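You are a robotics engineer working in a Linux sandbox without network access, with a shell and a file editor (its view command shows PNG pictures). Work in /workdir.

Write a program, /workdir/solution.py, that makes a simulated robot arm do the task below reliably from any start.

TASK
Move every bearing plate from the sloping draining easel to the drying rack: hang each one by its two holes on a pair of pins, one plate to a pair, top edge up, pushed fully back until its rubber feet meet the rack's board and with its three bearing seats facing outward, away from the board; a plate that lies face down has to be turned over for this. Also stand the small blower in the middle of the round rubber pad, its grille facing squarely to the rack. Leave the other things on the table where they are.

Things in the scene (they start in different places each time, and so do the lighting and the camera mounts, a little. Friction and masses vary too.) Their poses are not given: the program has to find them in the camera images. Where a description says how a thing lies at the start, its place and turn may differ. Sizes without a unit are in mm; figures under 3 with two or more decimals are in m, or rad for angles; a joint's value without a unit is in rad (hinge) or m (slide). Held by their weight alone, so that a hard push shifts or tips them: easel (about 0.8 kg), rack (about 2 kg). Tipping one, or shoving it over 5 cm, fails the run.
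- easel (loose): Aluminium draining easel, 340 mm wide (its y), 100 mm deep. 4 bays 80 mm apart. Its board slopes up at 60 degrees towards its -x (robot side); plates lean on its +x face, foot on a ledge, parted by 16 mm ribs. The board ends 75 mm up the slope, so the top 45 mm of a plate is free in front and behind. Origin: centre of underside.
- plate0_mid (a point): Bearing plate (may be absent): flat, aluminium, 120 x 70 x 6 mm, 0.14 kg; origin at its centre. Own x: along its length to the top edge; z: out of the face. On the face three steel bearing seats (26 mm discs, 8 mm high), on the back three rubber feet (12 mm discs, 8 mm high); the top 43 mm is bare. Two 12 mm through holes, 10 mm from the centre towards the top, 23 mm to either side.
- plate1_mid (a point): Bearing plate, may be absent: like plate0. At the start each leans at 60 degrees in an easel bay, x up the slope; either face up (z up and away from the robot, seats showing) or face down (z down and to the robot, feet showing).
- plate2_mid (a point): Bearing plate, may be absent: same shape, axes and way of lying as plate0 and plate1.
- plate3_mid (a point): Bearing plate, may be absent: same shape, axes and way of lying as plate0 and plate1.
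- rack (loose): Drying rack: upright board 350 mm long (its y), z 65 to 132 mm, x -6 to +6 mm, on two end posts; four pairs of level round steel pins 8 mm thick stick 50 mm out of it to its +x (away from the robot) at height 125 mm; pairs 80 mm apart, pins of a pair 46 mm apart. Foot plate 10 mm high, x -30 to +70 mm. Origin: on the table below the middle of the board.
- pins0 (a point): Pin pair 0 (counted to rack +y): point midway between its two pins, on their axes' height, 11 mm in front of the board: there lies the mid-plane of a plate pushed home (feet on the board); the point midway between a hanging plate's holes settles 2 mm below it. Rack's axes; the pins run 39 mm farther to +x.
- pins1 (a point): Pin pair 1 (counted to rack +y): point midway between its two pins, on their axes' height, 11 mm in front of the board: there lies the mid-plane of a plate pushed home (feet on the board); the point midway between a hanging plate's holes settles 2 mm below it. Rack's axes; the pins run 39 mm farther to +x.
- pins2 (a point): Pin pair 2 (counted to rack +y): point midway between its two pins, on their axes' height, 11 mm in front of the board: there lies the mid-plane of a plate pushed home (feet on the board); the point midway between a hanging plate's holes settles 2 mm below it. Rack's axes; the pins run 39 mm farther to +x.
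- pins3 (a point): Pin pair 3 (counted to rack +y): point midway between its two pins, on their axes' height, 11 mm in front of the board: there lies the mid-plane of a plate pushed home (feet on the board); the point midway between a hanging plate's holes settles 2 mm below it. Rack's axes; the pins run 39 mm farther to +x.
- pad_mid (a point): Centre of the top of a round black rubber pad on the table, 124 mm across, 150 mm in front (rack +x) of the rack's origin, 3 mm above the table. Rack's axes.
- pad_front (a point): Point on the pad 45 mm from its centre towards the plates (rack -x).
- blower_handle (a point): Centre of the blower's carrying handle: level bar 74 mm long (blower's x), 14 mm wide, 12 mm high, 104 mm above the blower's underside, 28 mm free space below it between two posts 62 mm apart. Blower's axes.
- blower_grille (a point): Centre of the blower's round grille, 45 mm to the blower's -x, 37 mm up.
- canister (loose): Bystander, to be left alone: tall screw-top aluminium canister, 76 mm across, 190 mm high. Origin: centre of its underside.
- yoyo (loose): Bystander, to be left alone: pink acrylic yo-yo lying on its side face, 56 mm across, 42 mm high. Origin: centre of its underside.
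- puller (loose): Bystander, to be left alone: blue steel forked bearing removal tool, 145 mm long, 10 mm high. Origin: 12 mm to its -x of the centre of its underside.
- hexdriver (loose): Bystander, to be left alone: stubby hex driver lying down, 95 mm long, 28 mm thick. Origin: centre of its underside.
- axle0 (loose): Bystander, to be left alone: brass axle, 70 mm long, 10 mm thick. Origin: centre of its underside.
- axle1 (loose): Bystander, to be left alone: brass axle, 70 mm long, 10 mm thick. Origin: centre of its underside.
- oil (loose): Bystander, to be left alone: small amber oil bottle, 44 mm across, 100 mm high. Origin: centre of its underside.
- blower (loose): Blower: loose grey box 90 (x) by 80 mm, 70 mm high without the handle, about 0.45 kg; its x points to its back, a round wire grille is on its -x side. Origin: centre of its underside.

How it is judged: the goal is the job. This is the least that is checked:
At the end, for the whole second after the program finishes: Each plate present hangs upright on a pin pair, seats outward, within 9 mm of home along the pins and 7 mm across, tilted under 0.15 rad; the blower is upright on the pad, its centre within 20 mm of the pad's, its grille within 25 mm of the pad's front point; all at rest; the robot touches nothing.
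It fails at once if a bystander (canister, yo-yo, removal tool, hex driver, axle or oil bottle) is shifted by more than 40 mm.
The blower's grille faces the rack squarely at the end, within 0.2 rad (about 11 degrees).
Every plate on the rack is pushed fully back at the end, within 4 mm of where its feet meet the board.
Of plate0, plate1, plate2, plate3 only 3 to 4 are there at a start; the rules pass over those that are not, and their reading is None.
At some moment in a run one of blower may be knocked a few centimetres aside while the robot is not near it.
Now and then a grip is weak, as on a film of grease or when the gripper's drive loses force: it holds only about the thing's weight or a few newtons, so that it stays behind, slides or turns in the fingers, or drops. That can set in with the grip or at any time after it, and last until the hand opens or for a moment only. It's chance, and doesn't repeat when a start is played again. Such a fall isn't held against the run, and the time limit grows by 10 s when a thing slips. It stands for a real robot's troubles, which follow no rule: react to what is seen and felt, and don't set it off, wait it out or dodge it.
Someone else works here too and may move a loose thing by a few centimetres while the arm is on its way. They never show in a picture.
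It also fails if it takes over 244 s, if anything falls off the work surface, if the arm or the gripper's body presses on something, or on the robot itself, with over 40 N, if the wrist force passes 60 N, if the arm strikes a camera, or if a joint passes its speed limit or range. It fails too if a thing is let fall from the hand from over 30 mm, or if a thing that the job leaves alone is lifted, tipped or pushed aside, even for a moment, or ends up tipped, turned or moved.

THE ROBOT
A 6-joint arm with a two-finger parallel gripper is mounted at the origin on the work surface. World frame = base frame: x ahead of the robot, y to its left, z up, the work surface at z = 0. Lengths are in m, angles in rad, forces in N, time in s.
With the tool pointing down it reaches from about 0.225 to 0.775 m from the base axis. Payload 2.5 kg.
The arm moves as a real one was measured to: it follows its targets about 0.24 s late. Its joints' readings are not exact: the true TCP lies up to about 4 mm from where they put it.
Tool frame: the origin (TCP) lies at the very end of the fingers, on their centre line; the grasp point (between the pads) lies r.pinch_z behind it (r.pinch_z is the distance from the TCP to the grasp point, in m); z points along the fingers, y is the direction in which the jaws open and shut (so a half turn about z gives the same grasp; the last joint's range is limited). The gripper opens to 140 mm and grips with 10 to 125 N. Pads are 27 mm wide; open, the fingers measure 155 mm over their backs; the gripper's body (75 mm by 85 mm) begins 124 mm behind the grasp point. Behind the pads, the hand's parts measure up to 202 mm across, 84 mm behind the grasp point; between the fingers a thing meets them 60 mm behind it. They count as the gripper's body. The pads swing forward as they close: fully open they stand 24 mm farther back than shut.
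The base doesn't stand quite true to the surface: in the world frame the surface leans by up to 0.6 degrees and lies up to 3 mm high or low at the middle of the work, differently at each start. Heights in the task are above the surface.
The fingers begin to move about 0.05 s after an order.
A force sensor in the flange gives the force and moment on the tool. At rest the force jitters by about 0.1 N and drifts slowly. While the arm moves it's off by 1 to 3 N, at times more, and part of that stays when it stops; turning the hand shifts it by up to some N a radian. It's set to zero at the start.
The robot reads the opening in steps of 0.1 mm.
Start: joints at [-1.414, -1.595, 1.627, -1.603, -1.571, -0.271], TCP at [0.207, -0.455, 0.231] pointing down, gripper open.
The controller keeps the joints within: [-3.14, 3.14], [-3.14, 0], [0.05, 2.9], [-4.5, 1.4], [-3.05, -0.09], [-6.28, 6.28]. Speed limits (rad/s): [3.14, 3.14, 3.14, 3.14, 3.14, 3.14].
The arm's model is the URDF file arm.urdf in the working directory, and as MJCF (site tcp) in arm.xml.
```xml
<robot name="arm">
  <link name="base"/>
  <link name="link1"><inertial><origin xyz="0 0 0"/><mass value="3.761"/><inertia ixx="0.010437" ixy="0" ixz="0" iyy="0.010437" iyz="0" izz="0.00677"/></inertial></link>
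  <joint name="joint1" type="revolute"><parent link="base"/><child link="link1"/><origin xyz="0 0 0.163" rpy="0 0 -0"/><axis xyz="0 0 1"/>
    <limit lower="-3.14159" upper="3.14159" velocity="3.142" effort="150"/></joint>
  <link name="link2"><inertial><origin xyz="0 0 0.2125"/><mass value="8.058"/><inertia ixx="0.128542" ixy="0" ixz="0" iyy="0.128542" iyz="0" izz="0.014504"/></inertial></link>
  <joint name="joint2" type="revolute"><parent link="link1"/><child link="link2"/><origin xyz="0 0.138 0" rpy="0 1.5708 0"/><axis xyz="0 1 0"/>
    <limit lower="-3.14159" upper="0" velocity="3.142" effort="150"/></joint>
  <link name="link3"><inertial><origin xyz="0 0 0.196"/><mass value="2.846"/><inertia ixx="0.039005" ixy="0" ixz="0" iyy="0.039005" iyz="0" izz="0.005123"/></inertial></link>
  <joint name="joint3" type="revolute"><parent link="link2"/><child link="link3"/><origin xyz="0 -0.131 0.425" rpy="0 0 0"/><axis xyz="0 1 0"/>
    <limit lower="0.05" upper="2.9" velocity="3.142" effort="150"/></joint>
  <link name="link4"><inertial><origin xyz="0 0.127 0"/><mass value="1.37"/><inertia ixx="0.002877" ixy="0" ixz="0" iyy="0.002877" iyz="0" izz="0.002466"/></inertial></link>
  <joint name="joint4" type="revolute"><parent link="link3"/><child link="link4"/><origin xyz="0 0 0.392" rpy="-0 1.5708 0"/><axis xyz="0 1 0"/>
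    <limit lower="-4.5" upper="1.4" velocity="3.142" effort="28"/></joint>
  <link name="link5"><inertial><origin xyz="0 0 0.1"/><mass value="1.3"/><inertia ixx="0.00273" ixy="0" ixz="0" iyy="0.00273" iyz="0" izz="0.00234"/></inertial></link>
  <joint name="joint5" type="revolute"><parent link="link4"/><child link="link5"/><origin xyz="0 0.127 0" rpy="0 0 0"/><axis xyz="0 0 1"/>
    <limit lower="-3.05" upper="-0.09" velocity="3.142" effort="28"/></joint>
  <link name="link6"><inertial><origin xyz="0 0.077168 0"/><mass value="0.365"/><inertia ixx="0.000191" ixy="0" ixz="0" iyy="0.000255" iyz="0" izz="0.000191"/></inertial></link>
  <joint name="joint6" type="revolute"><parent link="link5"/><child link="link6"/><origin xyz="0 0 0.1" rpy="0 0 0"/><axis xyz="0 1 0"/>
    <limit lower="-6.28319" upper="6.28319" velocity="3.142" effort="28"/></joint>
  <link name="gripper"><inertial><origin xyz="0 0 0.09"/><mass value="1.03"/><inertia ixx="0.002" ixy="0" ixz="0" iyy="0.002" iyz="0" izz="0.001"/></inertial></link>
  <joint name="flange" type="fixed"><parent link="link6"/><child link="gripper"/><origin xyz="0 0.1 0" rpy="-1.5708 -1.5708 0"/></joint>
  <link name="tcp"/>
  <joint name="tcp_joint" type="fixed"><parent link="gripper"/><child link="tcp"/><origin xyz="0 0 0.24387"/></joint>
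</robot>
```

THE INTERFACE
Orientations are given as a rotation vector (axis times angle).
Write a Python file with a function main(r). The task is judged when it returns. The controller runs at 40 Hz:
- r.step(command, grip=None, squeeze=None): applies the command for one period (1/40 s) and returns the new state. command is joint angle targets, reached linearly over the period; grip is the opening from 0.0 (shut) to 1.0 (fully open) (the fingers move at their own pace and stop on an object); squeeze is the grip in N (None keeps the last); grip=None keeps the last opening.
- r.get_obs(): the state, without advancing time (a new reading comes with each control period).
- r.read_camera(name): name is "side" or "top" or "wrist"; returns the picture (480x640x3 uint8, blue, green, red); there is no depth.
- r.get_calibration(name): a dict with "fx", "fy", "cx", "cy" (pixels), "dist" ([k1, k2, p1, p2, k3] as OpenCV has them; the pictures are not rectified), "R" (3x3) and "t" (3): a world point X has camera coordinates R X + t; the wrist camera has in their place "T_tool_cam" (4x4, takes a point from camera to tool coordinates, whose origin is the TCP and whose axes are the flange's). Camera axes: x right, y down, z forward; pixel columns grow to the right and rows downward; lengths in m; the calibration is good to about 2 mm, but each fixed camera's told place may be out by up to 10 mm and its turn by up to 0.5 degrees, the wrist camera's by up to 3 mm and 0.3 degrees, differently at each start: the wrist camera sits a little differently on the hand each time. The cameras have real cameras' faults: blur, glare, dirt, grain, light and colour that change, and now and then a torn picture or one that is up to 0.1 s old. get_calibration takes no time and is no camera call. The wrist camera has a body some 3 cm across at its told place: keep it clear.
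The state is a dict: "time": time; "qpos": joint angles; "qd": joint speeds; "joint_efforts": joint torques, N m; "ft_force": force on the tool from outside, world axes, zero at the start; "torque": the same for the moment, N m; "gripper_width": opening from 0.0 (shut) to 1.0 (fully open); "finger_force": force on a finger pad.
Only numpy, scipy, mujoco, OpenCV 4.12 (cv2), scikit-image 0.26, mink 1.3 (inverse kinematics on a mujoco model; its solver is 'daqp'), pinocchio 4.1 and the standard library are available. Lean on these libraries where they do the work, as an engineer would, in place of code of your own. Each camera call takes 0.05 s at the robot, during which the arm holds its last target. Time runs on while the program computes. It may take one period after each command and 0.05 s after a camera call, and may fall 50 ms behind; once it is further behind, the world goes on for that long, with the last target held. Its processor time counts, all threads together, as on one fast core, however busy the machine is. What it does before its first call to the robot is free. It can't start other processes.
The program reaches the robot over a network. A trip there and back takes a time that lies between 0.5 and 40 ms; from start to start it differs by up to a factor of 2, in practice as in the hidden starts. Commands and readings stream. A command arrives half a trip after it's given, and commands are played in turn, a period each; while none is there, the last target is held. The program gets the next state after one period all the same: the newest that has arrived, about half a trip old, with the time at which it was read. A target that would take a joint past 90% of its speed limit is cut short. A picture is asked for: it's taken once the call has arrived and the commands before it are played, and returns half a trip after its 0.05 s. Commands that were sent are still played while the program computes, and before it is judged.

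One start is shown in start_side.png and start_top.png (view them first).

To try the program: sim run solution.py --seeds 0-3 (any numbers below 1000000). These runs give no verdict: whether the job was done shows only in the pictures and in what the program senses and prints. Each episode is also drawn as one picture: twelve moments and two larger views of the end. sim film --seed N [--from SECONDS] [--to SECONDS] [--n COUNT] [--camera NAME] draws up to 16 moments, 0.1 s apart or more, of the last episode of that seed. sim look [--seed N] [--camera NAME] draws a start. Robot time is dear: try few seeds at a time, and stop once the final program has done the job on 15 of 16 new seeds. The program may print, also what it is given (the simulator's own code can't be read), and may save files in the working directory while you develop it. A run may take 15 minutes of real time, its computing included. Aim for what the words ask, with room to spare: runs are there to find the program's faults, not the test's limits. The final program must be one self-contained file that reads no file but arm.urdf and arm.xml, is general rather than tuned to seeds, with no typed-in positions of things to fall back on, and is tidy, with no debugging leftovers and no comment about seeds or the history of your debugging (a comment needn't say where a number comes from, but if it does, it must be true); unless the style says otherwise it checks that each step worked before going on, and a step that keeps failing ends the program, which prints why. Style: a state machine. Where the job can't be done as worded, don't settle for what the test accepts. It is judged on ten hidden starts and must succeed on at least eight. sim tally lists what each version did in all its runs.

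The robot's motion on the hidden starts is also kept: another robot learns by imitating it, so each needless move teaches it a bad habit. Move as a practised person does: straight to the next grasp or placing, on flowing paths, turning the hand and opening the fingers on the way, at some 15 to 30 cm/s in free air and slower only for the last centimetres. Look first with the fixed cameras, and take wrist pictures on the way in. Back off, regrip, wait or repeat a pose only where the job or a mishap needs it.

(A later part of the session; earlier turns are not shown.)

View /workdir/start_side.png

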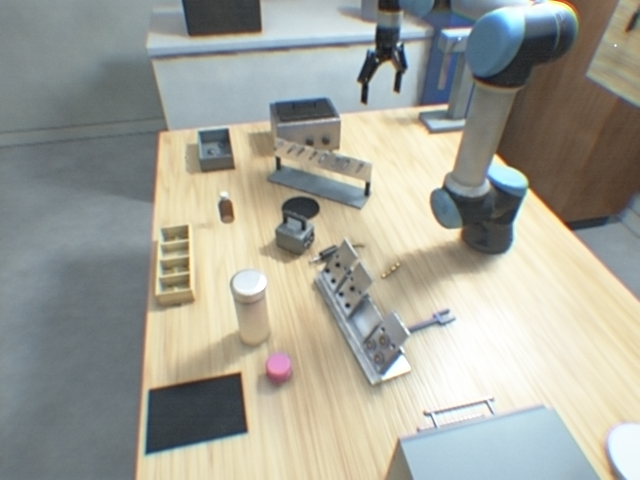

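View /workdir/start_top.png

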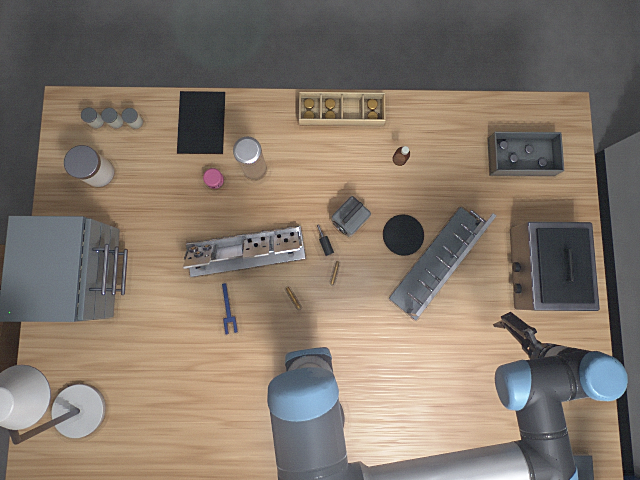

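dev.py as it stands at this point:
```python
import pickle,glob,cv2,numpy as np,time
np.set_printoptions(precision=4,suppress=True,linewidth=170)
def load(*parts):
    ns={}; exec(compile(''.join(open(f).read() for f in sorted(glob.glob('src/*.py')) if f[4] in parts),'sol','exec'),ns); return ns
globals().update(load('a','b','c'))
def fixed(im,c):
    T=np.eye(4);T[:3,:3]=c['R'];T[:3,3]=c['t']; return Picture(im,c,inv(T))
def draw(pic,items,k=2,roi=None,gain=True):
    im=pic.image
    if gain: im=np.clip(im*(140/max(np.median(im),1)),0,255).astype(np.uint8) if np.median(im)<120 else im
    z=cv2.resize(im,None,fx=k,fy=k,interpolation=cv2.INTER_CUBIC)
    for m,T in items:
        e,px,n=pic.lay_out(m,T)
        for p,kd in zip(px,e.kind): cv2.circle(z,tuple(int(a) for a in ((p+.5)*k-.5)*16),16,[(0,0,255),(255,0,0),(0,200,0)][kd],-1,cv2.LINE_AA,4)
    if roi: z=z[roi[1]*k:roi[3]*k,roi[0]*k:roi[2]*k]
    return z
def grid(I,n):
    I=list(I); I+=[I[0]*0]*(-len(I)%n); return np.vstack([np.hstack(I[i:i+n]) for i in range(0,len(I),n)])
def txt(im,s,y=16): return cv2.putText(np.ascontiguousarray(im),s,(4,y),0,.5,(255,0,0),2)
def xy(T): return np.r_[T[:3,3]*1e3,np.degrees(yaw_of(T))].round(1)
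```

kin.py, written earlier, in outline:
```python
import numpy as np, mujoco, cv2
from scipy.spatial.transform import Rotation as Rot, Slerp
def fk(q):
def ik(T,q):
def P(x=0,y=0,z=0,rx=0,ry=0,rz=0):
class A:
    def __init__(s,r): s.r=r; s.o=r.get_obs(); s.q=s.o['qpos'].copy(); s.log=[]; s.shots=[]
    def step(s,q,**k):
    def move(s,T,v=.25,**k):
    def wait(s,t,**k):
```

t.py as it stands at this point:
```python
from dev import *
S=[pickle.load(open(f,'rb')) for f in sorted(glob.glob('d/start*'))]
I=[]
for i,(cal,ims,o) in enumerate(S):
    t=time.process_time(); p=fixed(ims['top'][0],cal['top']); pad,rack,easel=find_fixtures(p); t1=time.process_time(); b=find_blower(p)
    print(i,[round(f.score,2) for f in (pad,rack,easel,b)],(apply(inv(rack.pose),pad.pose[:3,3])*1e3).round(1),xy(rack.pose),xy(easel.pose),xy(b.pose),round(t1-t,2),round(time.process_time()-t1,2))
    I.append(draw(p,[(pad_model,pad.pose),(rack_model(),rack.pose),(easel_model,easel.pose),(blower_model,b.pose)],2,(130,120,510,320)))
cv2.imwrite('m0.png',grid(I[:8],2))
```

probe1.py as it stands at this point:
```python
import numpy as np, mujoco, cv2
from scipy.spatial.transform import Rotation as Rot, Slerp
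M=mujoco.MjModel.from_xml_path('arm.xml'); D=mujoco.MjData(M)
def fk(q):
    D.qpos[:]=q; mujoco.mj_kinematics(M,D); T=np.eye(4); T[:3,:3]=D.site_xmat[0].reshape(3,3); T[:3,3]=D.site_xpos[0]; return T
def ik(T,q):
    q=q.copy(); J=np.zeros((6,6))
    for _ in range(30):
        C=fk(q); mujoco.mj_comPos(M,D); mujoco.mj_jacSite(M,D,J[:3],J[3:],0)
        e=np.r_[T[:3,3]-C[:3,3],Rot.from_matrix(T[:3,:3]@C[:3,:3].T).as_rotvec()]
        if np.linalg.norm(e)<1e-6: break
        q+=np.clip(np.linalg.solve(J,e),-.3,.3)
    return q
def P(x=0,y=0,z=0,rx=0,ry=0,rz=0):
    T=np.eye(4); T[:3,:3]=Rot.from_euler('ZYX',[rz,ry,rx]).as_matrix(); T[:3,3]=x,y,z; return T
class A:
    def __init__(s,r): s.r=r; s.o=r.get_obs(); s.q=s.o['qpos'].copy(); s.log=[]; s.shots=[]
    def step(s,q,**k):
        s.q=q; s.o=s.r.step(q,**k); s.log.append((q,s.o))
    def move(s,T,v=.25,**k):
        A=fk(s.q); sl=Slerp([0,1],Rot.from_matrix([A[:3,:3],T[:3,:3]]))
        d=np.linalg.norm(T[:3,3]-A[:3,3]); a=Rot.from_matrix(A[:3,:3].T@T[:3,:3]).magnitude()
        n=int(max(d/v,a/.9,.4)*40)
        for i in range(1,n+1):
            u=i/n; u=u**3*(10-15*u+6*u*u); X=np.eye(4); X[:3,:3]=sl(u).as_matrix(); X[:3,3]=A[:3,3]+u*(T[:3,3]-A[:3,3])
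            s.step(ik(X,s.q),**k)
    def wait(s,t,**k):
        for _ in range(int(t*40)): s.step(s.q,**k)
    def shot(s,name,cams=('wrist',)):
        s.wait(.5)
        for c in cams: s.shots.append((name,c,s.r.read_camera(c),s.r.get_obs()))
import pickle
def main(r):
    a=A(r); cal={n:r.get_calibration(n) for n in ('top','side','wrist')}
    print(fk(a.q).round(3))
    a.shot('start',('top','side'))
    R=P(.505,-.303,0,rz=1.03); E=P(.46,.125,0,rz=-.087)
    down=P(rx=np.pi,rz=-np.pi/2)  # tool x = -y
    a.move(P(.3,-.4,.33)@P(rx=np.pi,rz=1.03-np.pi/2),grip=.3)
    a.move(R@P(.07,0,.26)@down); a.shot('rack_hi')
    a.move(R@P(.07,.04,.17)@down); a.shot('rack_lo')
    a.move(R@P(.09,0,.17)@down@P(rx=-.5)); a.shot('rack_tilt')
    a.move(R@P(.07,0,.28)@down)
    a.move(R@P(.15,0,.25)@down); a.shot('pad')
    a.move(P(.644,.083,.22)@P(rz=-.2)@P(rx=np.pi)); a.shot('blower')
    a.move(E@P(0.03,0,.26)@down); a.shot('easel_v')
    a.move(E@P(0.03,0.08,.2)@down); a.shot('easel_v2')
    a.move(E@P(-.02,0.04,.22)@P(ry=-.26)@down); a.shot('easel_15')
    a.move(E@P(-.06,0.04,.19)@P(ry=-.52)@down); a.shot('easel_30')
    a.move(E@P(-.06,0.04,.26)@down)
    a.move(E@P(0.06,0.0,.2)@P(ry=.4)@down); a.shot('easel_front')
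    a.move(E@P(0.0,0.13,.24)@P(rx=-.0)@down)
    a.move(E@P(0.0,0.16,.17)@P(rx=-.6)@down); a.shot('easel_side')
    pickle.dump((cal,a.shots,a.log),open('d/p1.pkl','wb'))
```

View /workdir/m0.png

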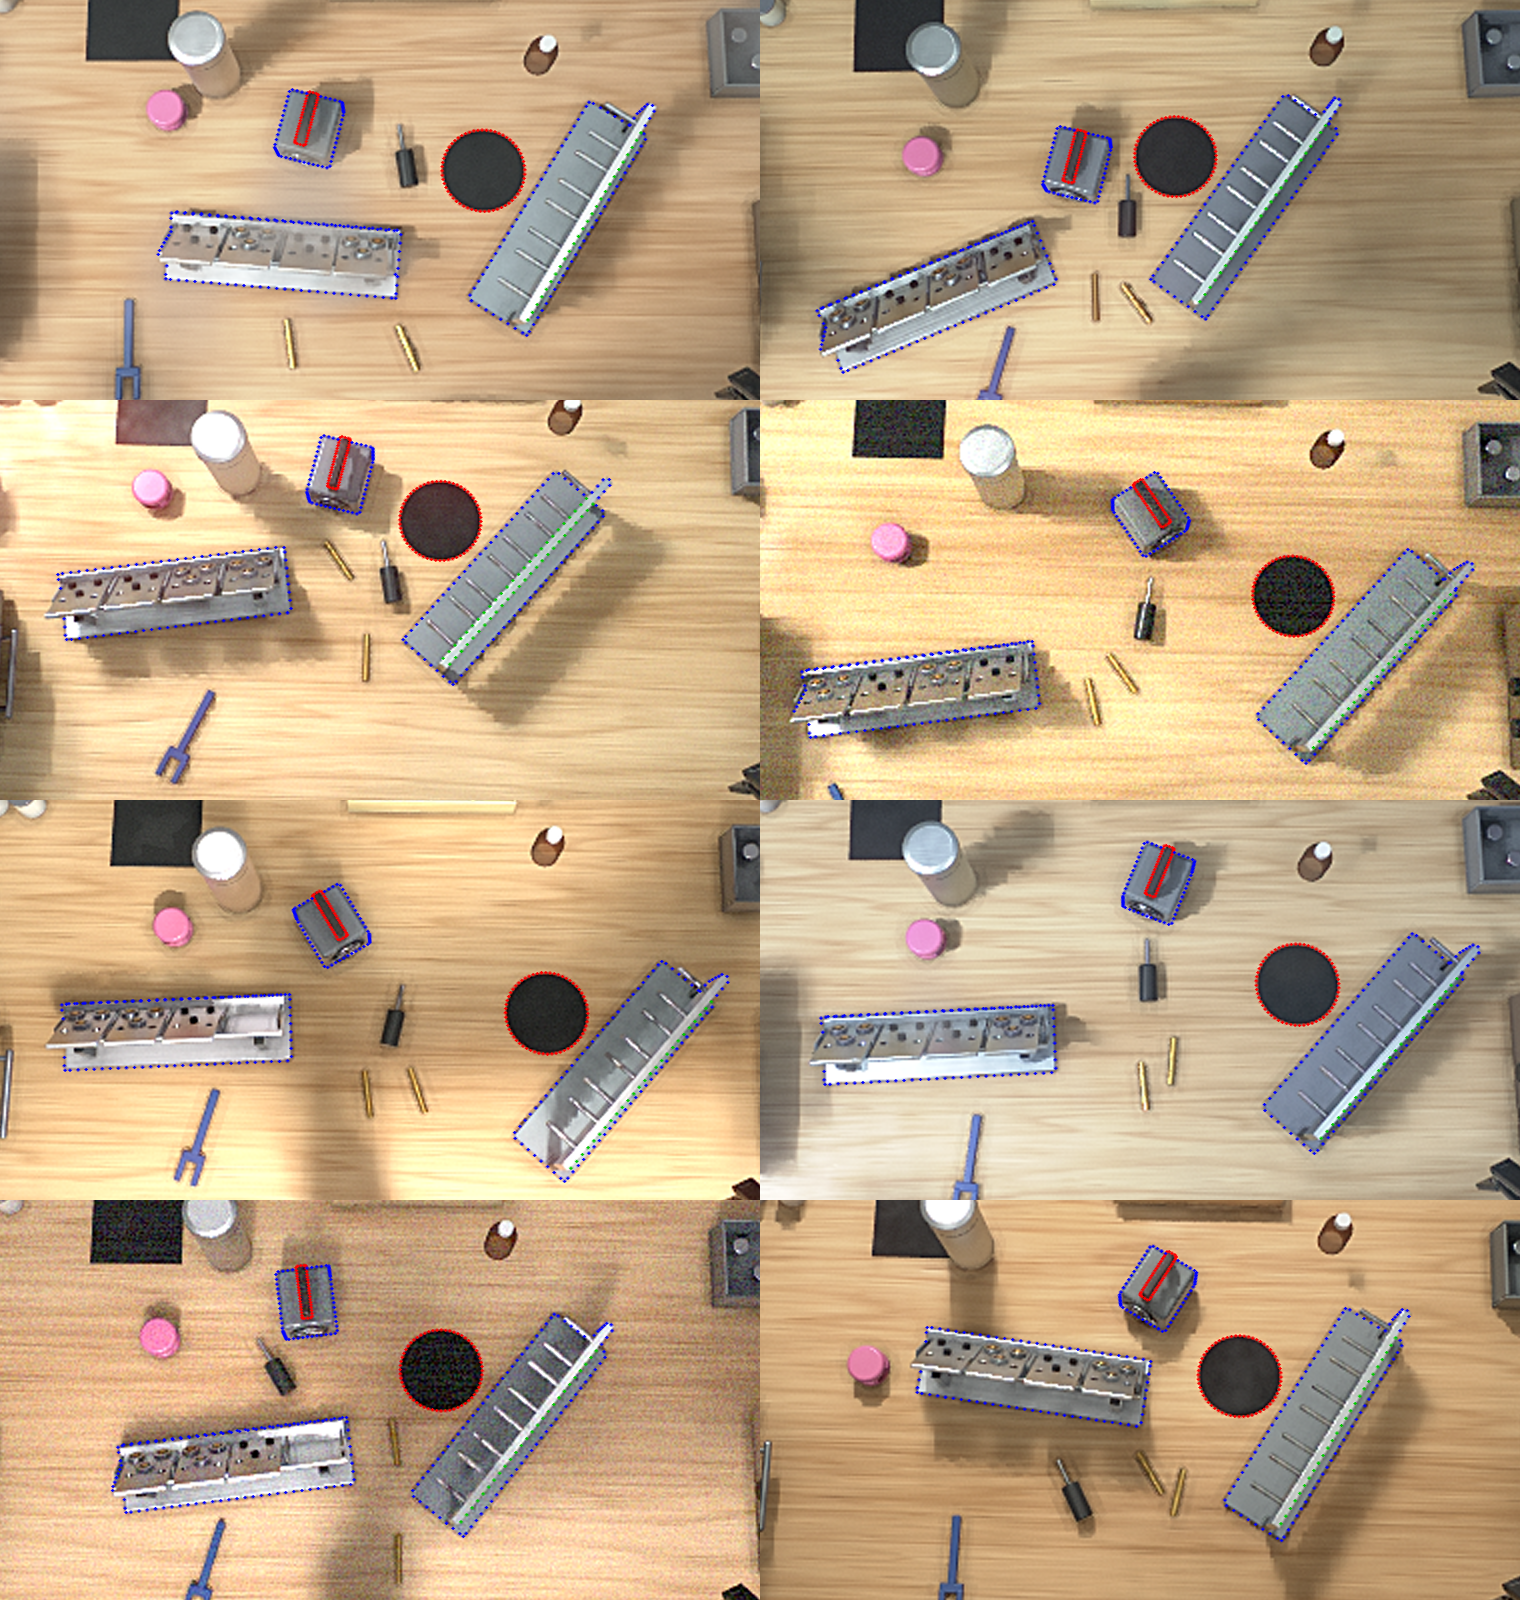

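```bash
cd /workdir; cat > t.py <<'E'
from dev import *
from kin import fk
S=[pickle.load(open(f,'rb')) for f in sorted(glob.glob('d/start*'))]
I=[];A=[]
for i,(cal,ims,o) in enumerate(S):
  for k in range(2):
    c=cal['wrist']; p=Picture(ims['wrist'][k],c,c['T_tool_cam'])
    f=p.search(open_fingers_model,[frame(z=z) for z in (-.003,0,.003)],.006,.001,1.2)
    f=p.refine(open_fingers_model,f.pose,(.003,.003,.003,0.003,.003,.005),prior=np.eye(4))
    v=np.r_[f.pose[:3,3]*1e3,np.degrees(rotvec(f.pose[:3,:3]))]; A.append(v); print(i,round(f.score,2),v.round(2))
  I.append(np.hstack([draw(p,[(open_fingers_model,f.pose)],4,r) for r in ((90,260,180,350),(430,260,520,350))]))
print(np.mean(A,0),np.std(A,0))
cv2.imwrite('m0.png',grid(I[:6],2))
cal,sh,log=pickle.load(open('d/p1.pkl','rb')); cal,sh2,log=pickle.load(open('d/p2.pkl','rb'))
c=cal['wrist']; cam=inv(frame(*A[0][:3]/1e3,*np.radians(A[0][3:])))@c['T_tool_cam']
W={s[0]:s for s in sh+sh2 if s[1]=='wrist'}
def pic(n,mask=True):
    p=Picture(W[n][2],c,fk(W[n][3]['qpos'])@cam)
    if mask: p.free[256:]=0
    return p
R=frame(.5064,-.2971,.002,rz=1.0045); I=[]
for n in ('rack_hi','rack_lo','pad','over0','hover0','hover1'):
    p=pic(n); m=rack_model(pins=9); f=p.refine(m,p.search(m,[R],.01,.001,1.2).pose,(.01,.01,.005,.008,.008,.03),prior=R); print(n,f.score,xy(f.pose),np.degrees(rotvec(f.pose[:3,:3]@frame(rz=-yaw_of(f.pose))[:3,:3])))
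    I.append(draw(p,[(m,f.pose)],3,(280,0,480,270)))
cv2.imwrite('m1.png',grid(I,3))
E=frame(.4702,.1271,0,rz=np.radians(-5.4)); I=[]
for n in ('easel_v','easel_v2','easel_front','look0','look1','easel_15'):
    p=pic(n); it=[]
    f=p.refine(easel_model,p.search(easel_model,turns(E,.02,.02),.016,.002,1.2).pose,(.02,.02,.004,0,0,.05)); print(n,f.score,xy(f.pose)); it.append((easel_model,f.pose))
    for b in range(4):
        fs=[p.refine(plate_model(face),p.search(plate_model(face),[f.pose@bay_pose(b)],.008,.001,1.2).pose,(.005,.005,.005,.01,.01,.01)) for face in (UP,DOWN)]
        g=best_of(fs); print('   ',b,[round(x.score,2) for x in fs],(g.pose[:3,3]*1e3).round(1),(apply(inv(f.pose),g.pose[:3,3])*1e3).round(1))
        if g.score>.3: it.append((plate_model(UP if g is fs[0] else DOWN),g.pose))
    I.append(draw(p,it,3,(230,0,430,270)))
cv2.imwrite('m2.png',grid(I,3))
I=[]
G=frame(z=.028)@np.array([[0,1,0,0],[0,0,-1,0],[-1,0,0,0],[0,0,0,1.]])
for n in ('closed0','lift0','over0','hover0','lift1','over1','hover1'):
    p=Picture(W[n][2],c,cam)
    f=p.search(edge_on_model,[G@frame(rz=a) for a in span(.06,.02)],.008,.001,1.2,(X,Z))
    f=p.refine(edge_on_model,f.pose,(.01,.01,.001,0,0.005,.05),prior=G); d=inv(G)@f.pose; print(n,f.score,xy(d))
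    I.append(draw(p,[(edge_on_model,f.pose)],5,(280,190,330,390)))
cv2.imwrite('m3.png',grid(I,7))
E
OMP_NUM_THREADS=1 python t.py
```

View /workdir/m0.png

View /workdir/m1.png

View /workdir/m2.png

View /workdir/m3.png

```text
0 0.88 [-2.48  1.04 -1.69  0.05  0.04 -0.25]
0 0.88 [-2.47  1.04 -1.7   0.05  0.04 -0.25]
1 0.89 [-2.1  -1.64 -1.27  0.01  0.05 -0.2 ]
1 0.89 [-2.13 -1.64 -1.26  0.01  0.05 -0.19]
2 0.9 [-0.76  0.45 -2.44  0.03  0.02 -0.01]
2 0.9 [-0.76  0.45 -2.42  0.04  0.03 -0.01]
3 0.75 [-2.89  1.05 -0.36 -0.04  0.05  0.18]
3 0.75 [-2.89  1.06 -0.35 -0.05  0.05  0.18]
4 0.9 [-0.2   0.39  1.16  0.04  0.03 -0.23]
4 0.9 [-0.21  0.39  1.15  0.04  0.03 -0.23]
5 0.84 [ 1.33  1.18  0.22 -0.02  0.02  0.04]
5 0.84 [ 1.33  1.17  0.22 -0.02  0.03  0.03]
6 0.91 [-1.03  1.19 -2.84  0.04  0.04 -0.18]
6 0.91 [-1.04  1.2  -2.85  0.03  0.04 -0.18]
7 0.83 [-1.58 -0.24 -1.84  0.1   0.03 -0.45]
7 0.82 [-1.59 -0.23 -1.84  0.1   0.03 -0.45]
8 0.86 [-1.61 -0.47 -1.43 -0.02  0.04  0.12]
8 0.85 [-1.64 -0.49 -1.46 -0.03  0.03  0.08]
9 0.85 [-0.68  1.71 -1.43 -0.01  0.07 -0.12]
9 0.85 [-0.67  1.71 -1.43 -0.01  0.06 -0.1 ]
10 0.88 [-2.47 -1.69  0.34  0.02  0.05 -0.18]
10 0.88 [-2.47 -1.68  0.34  0.02  0.05 -0.17]
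11 0.87 [-3.25  1.58  0.16 -0.02  0.04  0.  ]
11 0.87 [-3.26  1.58  0.16 -0.02  0.03  0.01]
12 0.84 [-0.91  2.21 -2.33  0.    0.09  0.02]
12 0.83 [-0.93  2.22 -2.35  0.    0.09  0.03]
13 0.88 [-0.07 -0.04 -2.61  0.04  0.05 -0.12]
13 0.87 [-0.06 -0.04 -2.6   0.04  0.06 -0.14]
14 0.87 [-2.07  1.1  -1.55  0.03  0.04 -0.02]
14 0.88 [-2.05  1.09 -1.53  0.03  0.05 -0.04]
15 0.86 [-0.91 -2.43 -2.83  0.06  0.04 -0.25]
15 0.86 [-0.91 -2.44 -2.81  0.06  0.05 -0.26]
16 0.85 [-2.64  0.11 -2.19  0.01  0.06  0.07]
16 0.85 [-2.67  0.12 -2.2   0.01  0.05  0.05]
17 0.9 [ 0.93  0.05 -2.68 -0.02  0.06  0.11]
17 0.9 [ 0.94  0.05 -2.69 -0.02  0.07  0.12]
18 0.84 [-2.48  0.75 -2.48 -0.01  0.05 -0.02]
18 0.84 [-2.47  0.74 -2.51 -0.01  0.05 -0.02]
19 0.85 [-1.64 -1.16 -0.9  -0.    0.05 -0.02]
19 0.84 [-1.62 -1.16 -0.89  0.    0.05 -0.01]
20 0.85 [ 0.01  0.83 -1.88 -0.01  0.02 -0.02]
20 0.85 [-0.01  0.82 -1.89 -0.01  0.02 -0.04]
21 0.88 [-0.87  0.28 -2.6   0.03  0.03 -0.16]
21 0.88 [-0.87  0.27 -2.64  0.03  0.02 -0.17]
22 0.85 [-1.8   1.   -0.02  0.01  0.04 -0.08]
22 0.85 [-1.81  1.01 -0.07  0.01  0.04 -0.07]
23 0.87 [-1.71  0.96 -3.45 -0.03  0.03  0.09]
23 0.87 [-1.71  0.96 -3.46 -0.03  0.03  0.08]
[-1.3302  0.3423 -1.5417  0.0116  0.0442 -0.0716] [1.1512 1.1261 1.1998 0.0334 0.0158 0.1438]
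rack_hi 0.641654908657074 [ 509.4 -295.6    2.4   57.3] [0.9279 0.5759 0.004 ]
rack_lo 0.7369353771209717 [ 508.6 -296.6   -0.5   57.3] [0.1943 0.1582 0.0002]
pad 0.5909761190414429 [ 507.4 -296.     1.5   57.5] [-0.8195 -0.0509  0.0028]
over0 0.7247599959373474 [ 508.9 -297.5   -0.3   57.2] [ 0.0791 -0.1563 -0.0001]
hover0 0.6425519585609436 [ 508.6 -297.4   -0.5   57.2] [0.0687 0.0226 0.    ]
hover1 0.6199007034301758 [ 508.3 -297.3   -0.2   57.7] [0.1695 0.2054 0.0001]
easel_v 0.6557280421257019 [463.5 127.3   1.6  -4.2]
    0 [0.73, 0.47] [449.7   9.5  80.5] [  -5.2 -118.5   78.9]
    1 [0.27, 0.76] [456.2  84.1  76.5] [ -4.1 -43.7  74.8]
    2 [0.72, 0.47] [463.3 166.2  81.9] [-3.  38.8 80.3]
    3 [0.0, 0.0] [470.2 247.1  82.6] [ -2. 120.  81.]
easel_v2 0.6495193839073181 [463.6 127.2   1.4  -5.2]
    0 [0.8, 0.48] [448.7  12.5  85.1] [  -4.4 -115.5   83.8]
    1 [0.24, 0.74] [455.4  84.5  77.7] [ -4.2 -43.2  76.3]
    2 [0.8, 0.46] [463.  167.3  80.1] [-4.2 39.9 78.7]
    3 [0.0, 0.0] [472.5 246.8  82.4] [ -2. 120.  81.]
easel_front 0.7461472749710083 [460.8 127.2  -0.3  -4.8]
    0 [0.84, 0.72] [448.7   9.1  79.8] [  -2.1 -118.7   80. ]
    1 [0.33, 0.71] [454.   84.1  77.6] [ -3.2 -43.5  77.8]
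    2 [0.84, 0.61] [462.6 165.3  82.1] [-1.4 38.2 82.4]
    3 [0.0, 0.0] [469.  246.9  80.7] [ -2. 120.  81.]
look0 0.7474920153617859 [463.  126.3   0.5  -4.6]
    0 [0.63, 0.46] [450.6   9.2  80.5] [  -2.9 -117.8   80. ]
    1 [0.0, 0.0] [457.8  86.6  81.5] [ -2. -40.  81.]
    2 [0.0, 0.0] [464.3 166.3  81.5] [-2. 40. 81.]
    3 [0.0, 0.0] [470.8 246.1  81.5] [ -2. 120.  81.]
look1 0.6973544359207153 [462.5 123.    1.4  -4.7]
    0 [0.0, 0.0] [450.6   3.6  82.4] [  -2. -120.   81.]
    1 [0.19, 0.79] [455.2  83.7  73.3] [ -4.  -39.8  71.9]
    2 [0.72, 0.47] [463.  167.8  80. ] [-3.2 44.7 78.5]
    3 [0.24, 0.82] [470.  245.8  75.3] [ -2.7 123.   73.9]
easel_15 0.759084939956665 [465.9 137.6 -11.7  -4.9]
    0 [0.2, 0.28] [459.9  25.5  72.7] [   3.7 -112.2   84.4]
    1 [0.13, 0.27] [466.4 106.   61.3] [  3.2 -31.5  73. ]
    2 [0.18, 0.27] [473.1 170.   71.7] [ 4.3 32.9 83.4]
    3 [0.0, 0.0] [474.2 257.3  69.3] [ -2. 120.  81.]
closed0 0.7722421288490295 [-2.3  1.5  0.5  0.4]
lift0 0.661239743232727 [-1.5  2.   0.8  0.9]
over0 0.7775384783744812 [-3.1  1.5  0.5  0.4]
hover0 0.6876549124717712 [-3.5  1.3  0.6  0.3]
lift1 0.7169919013977051 [-0.7 -0.4  0.1  0.1]
over1 0.7511359453201294 [-2.4 -0.9  0.3 -0.3]
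hover1 0.6929278373718262 [-3.3 -1.3  0.2 -0.6]
```

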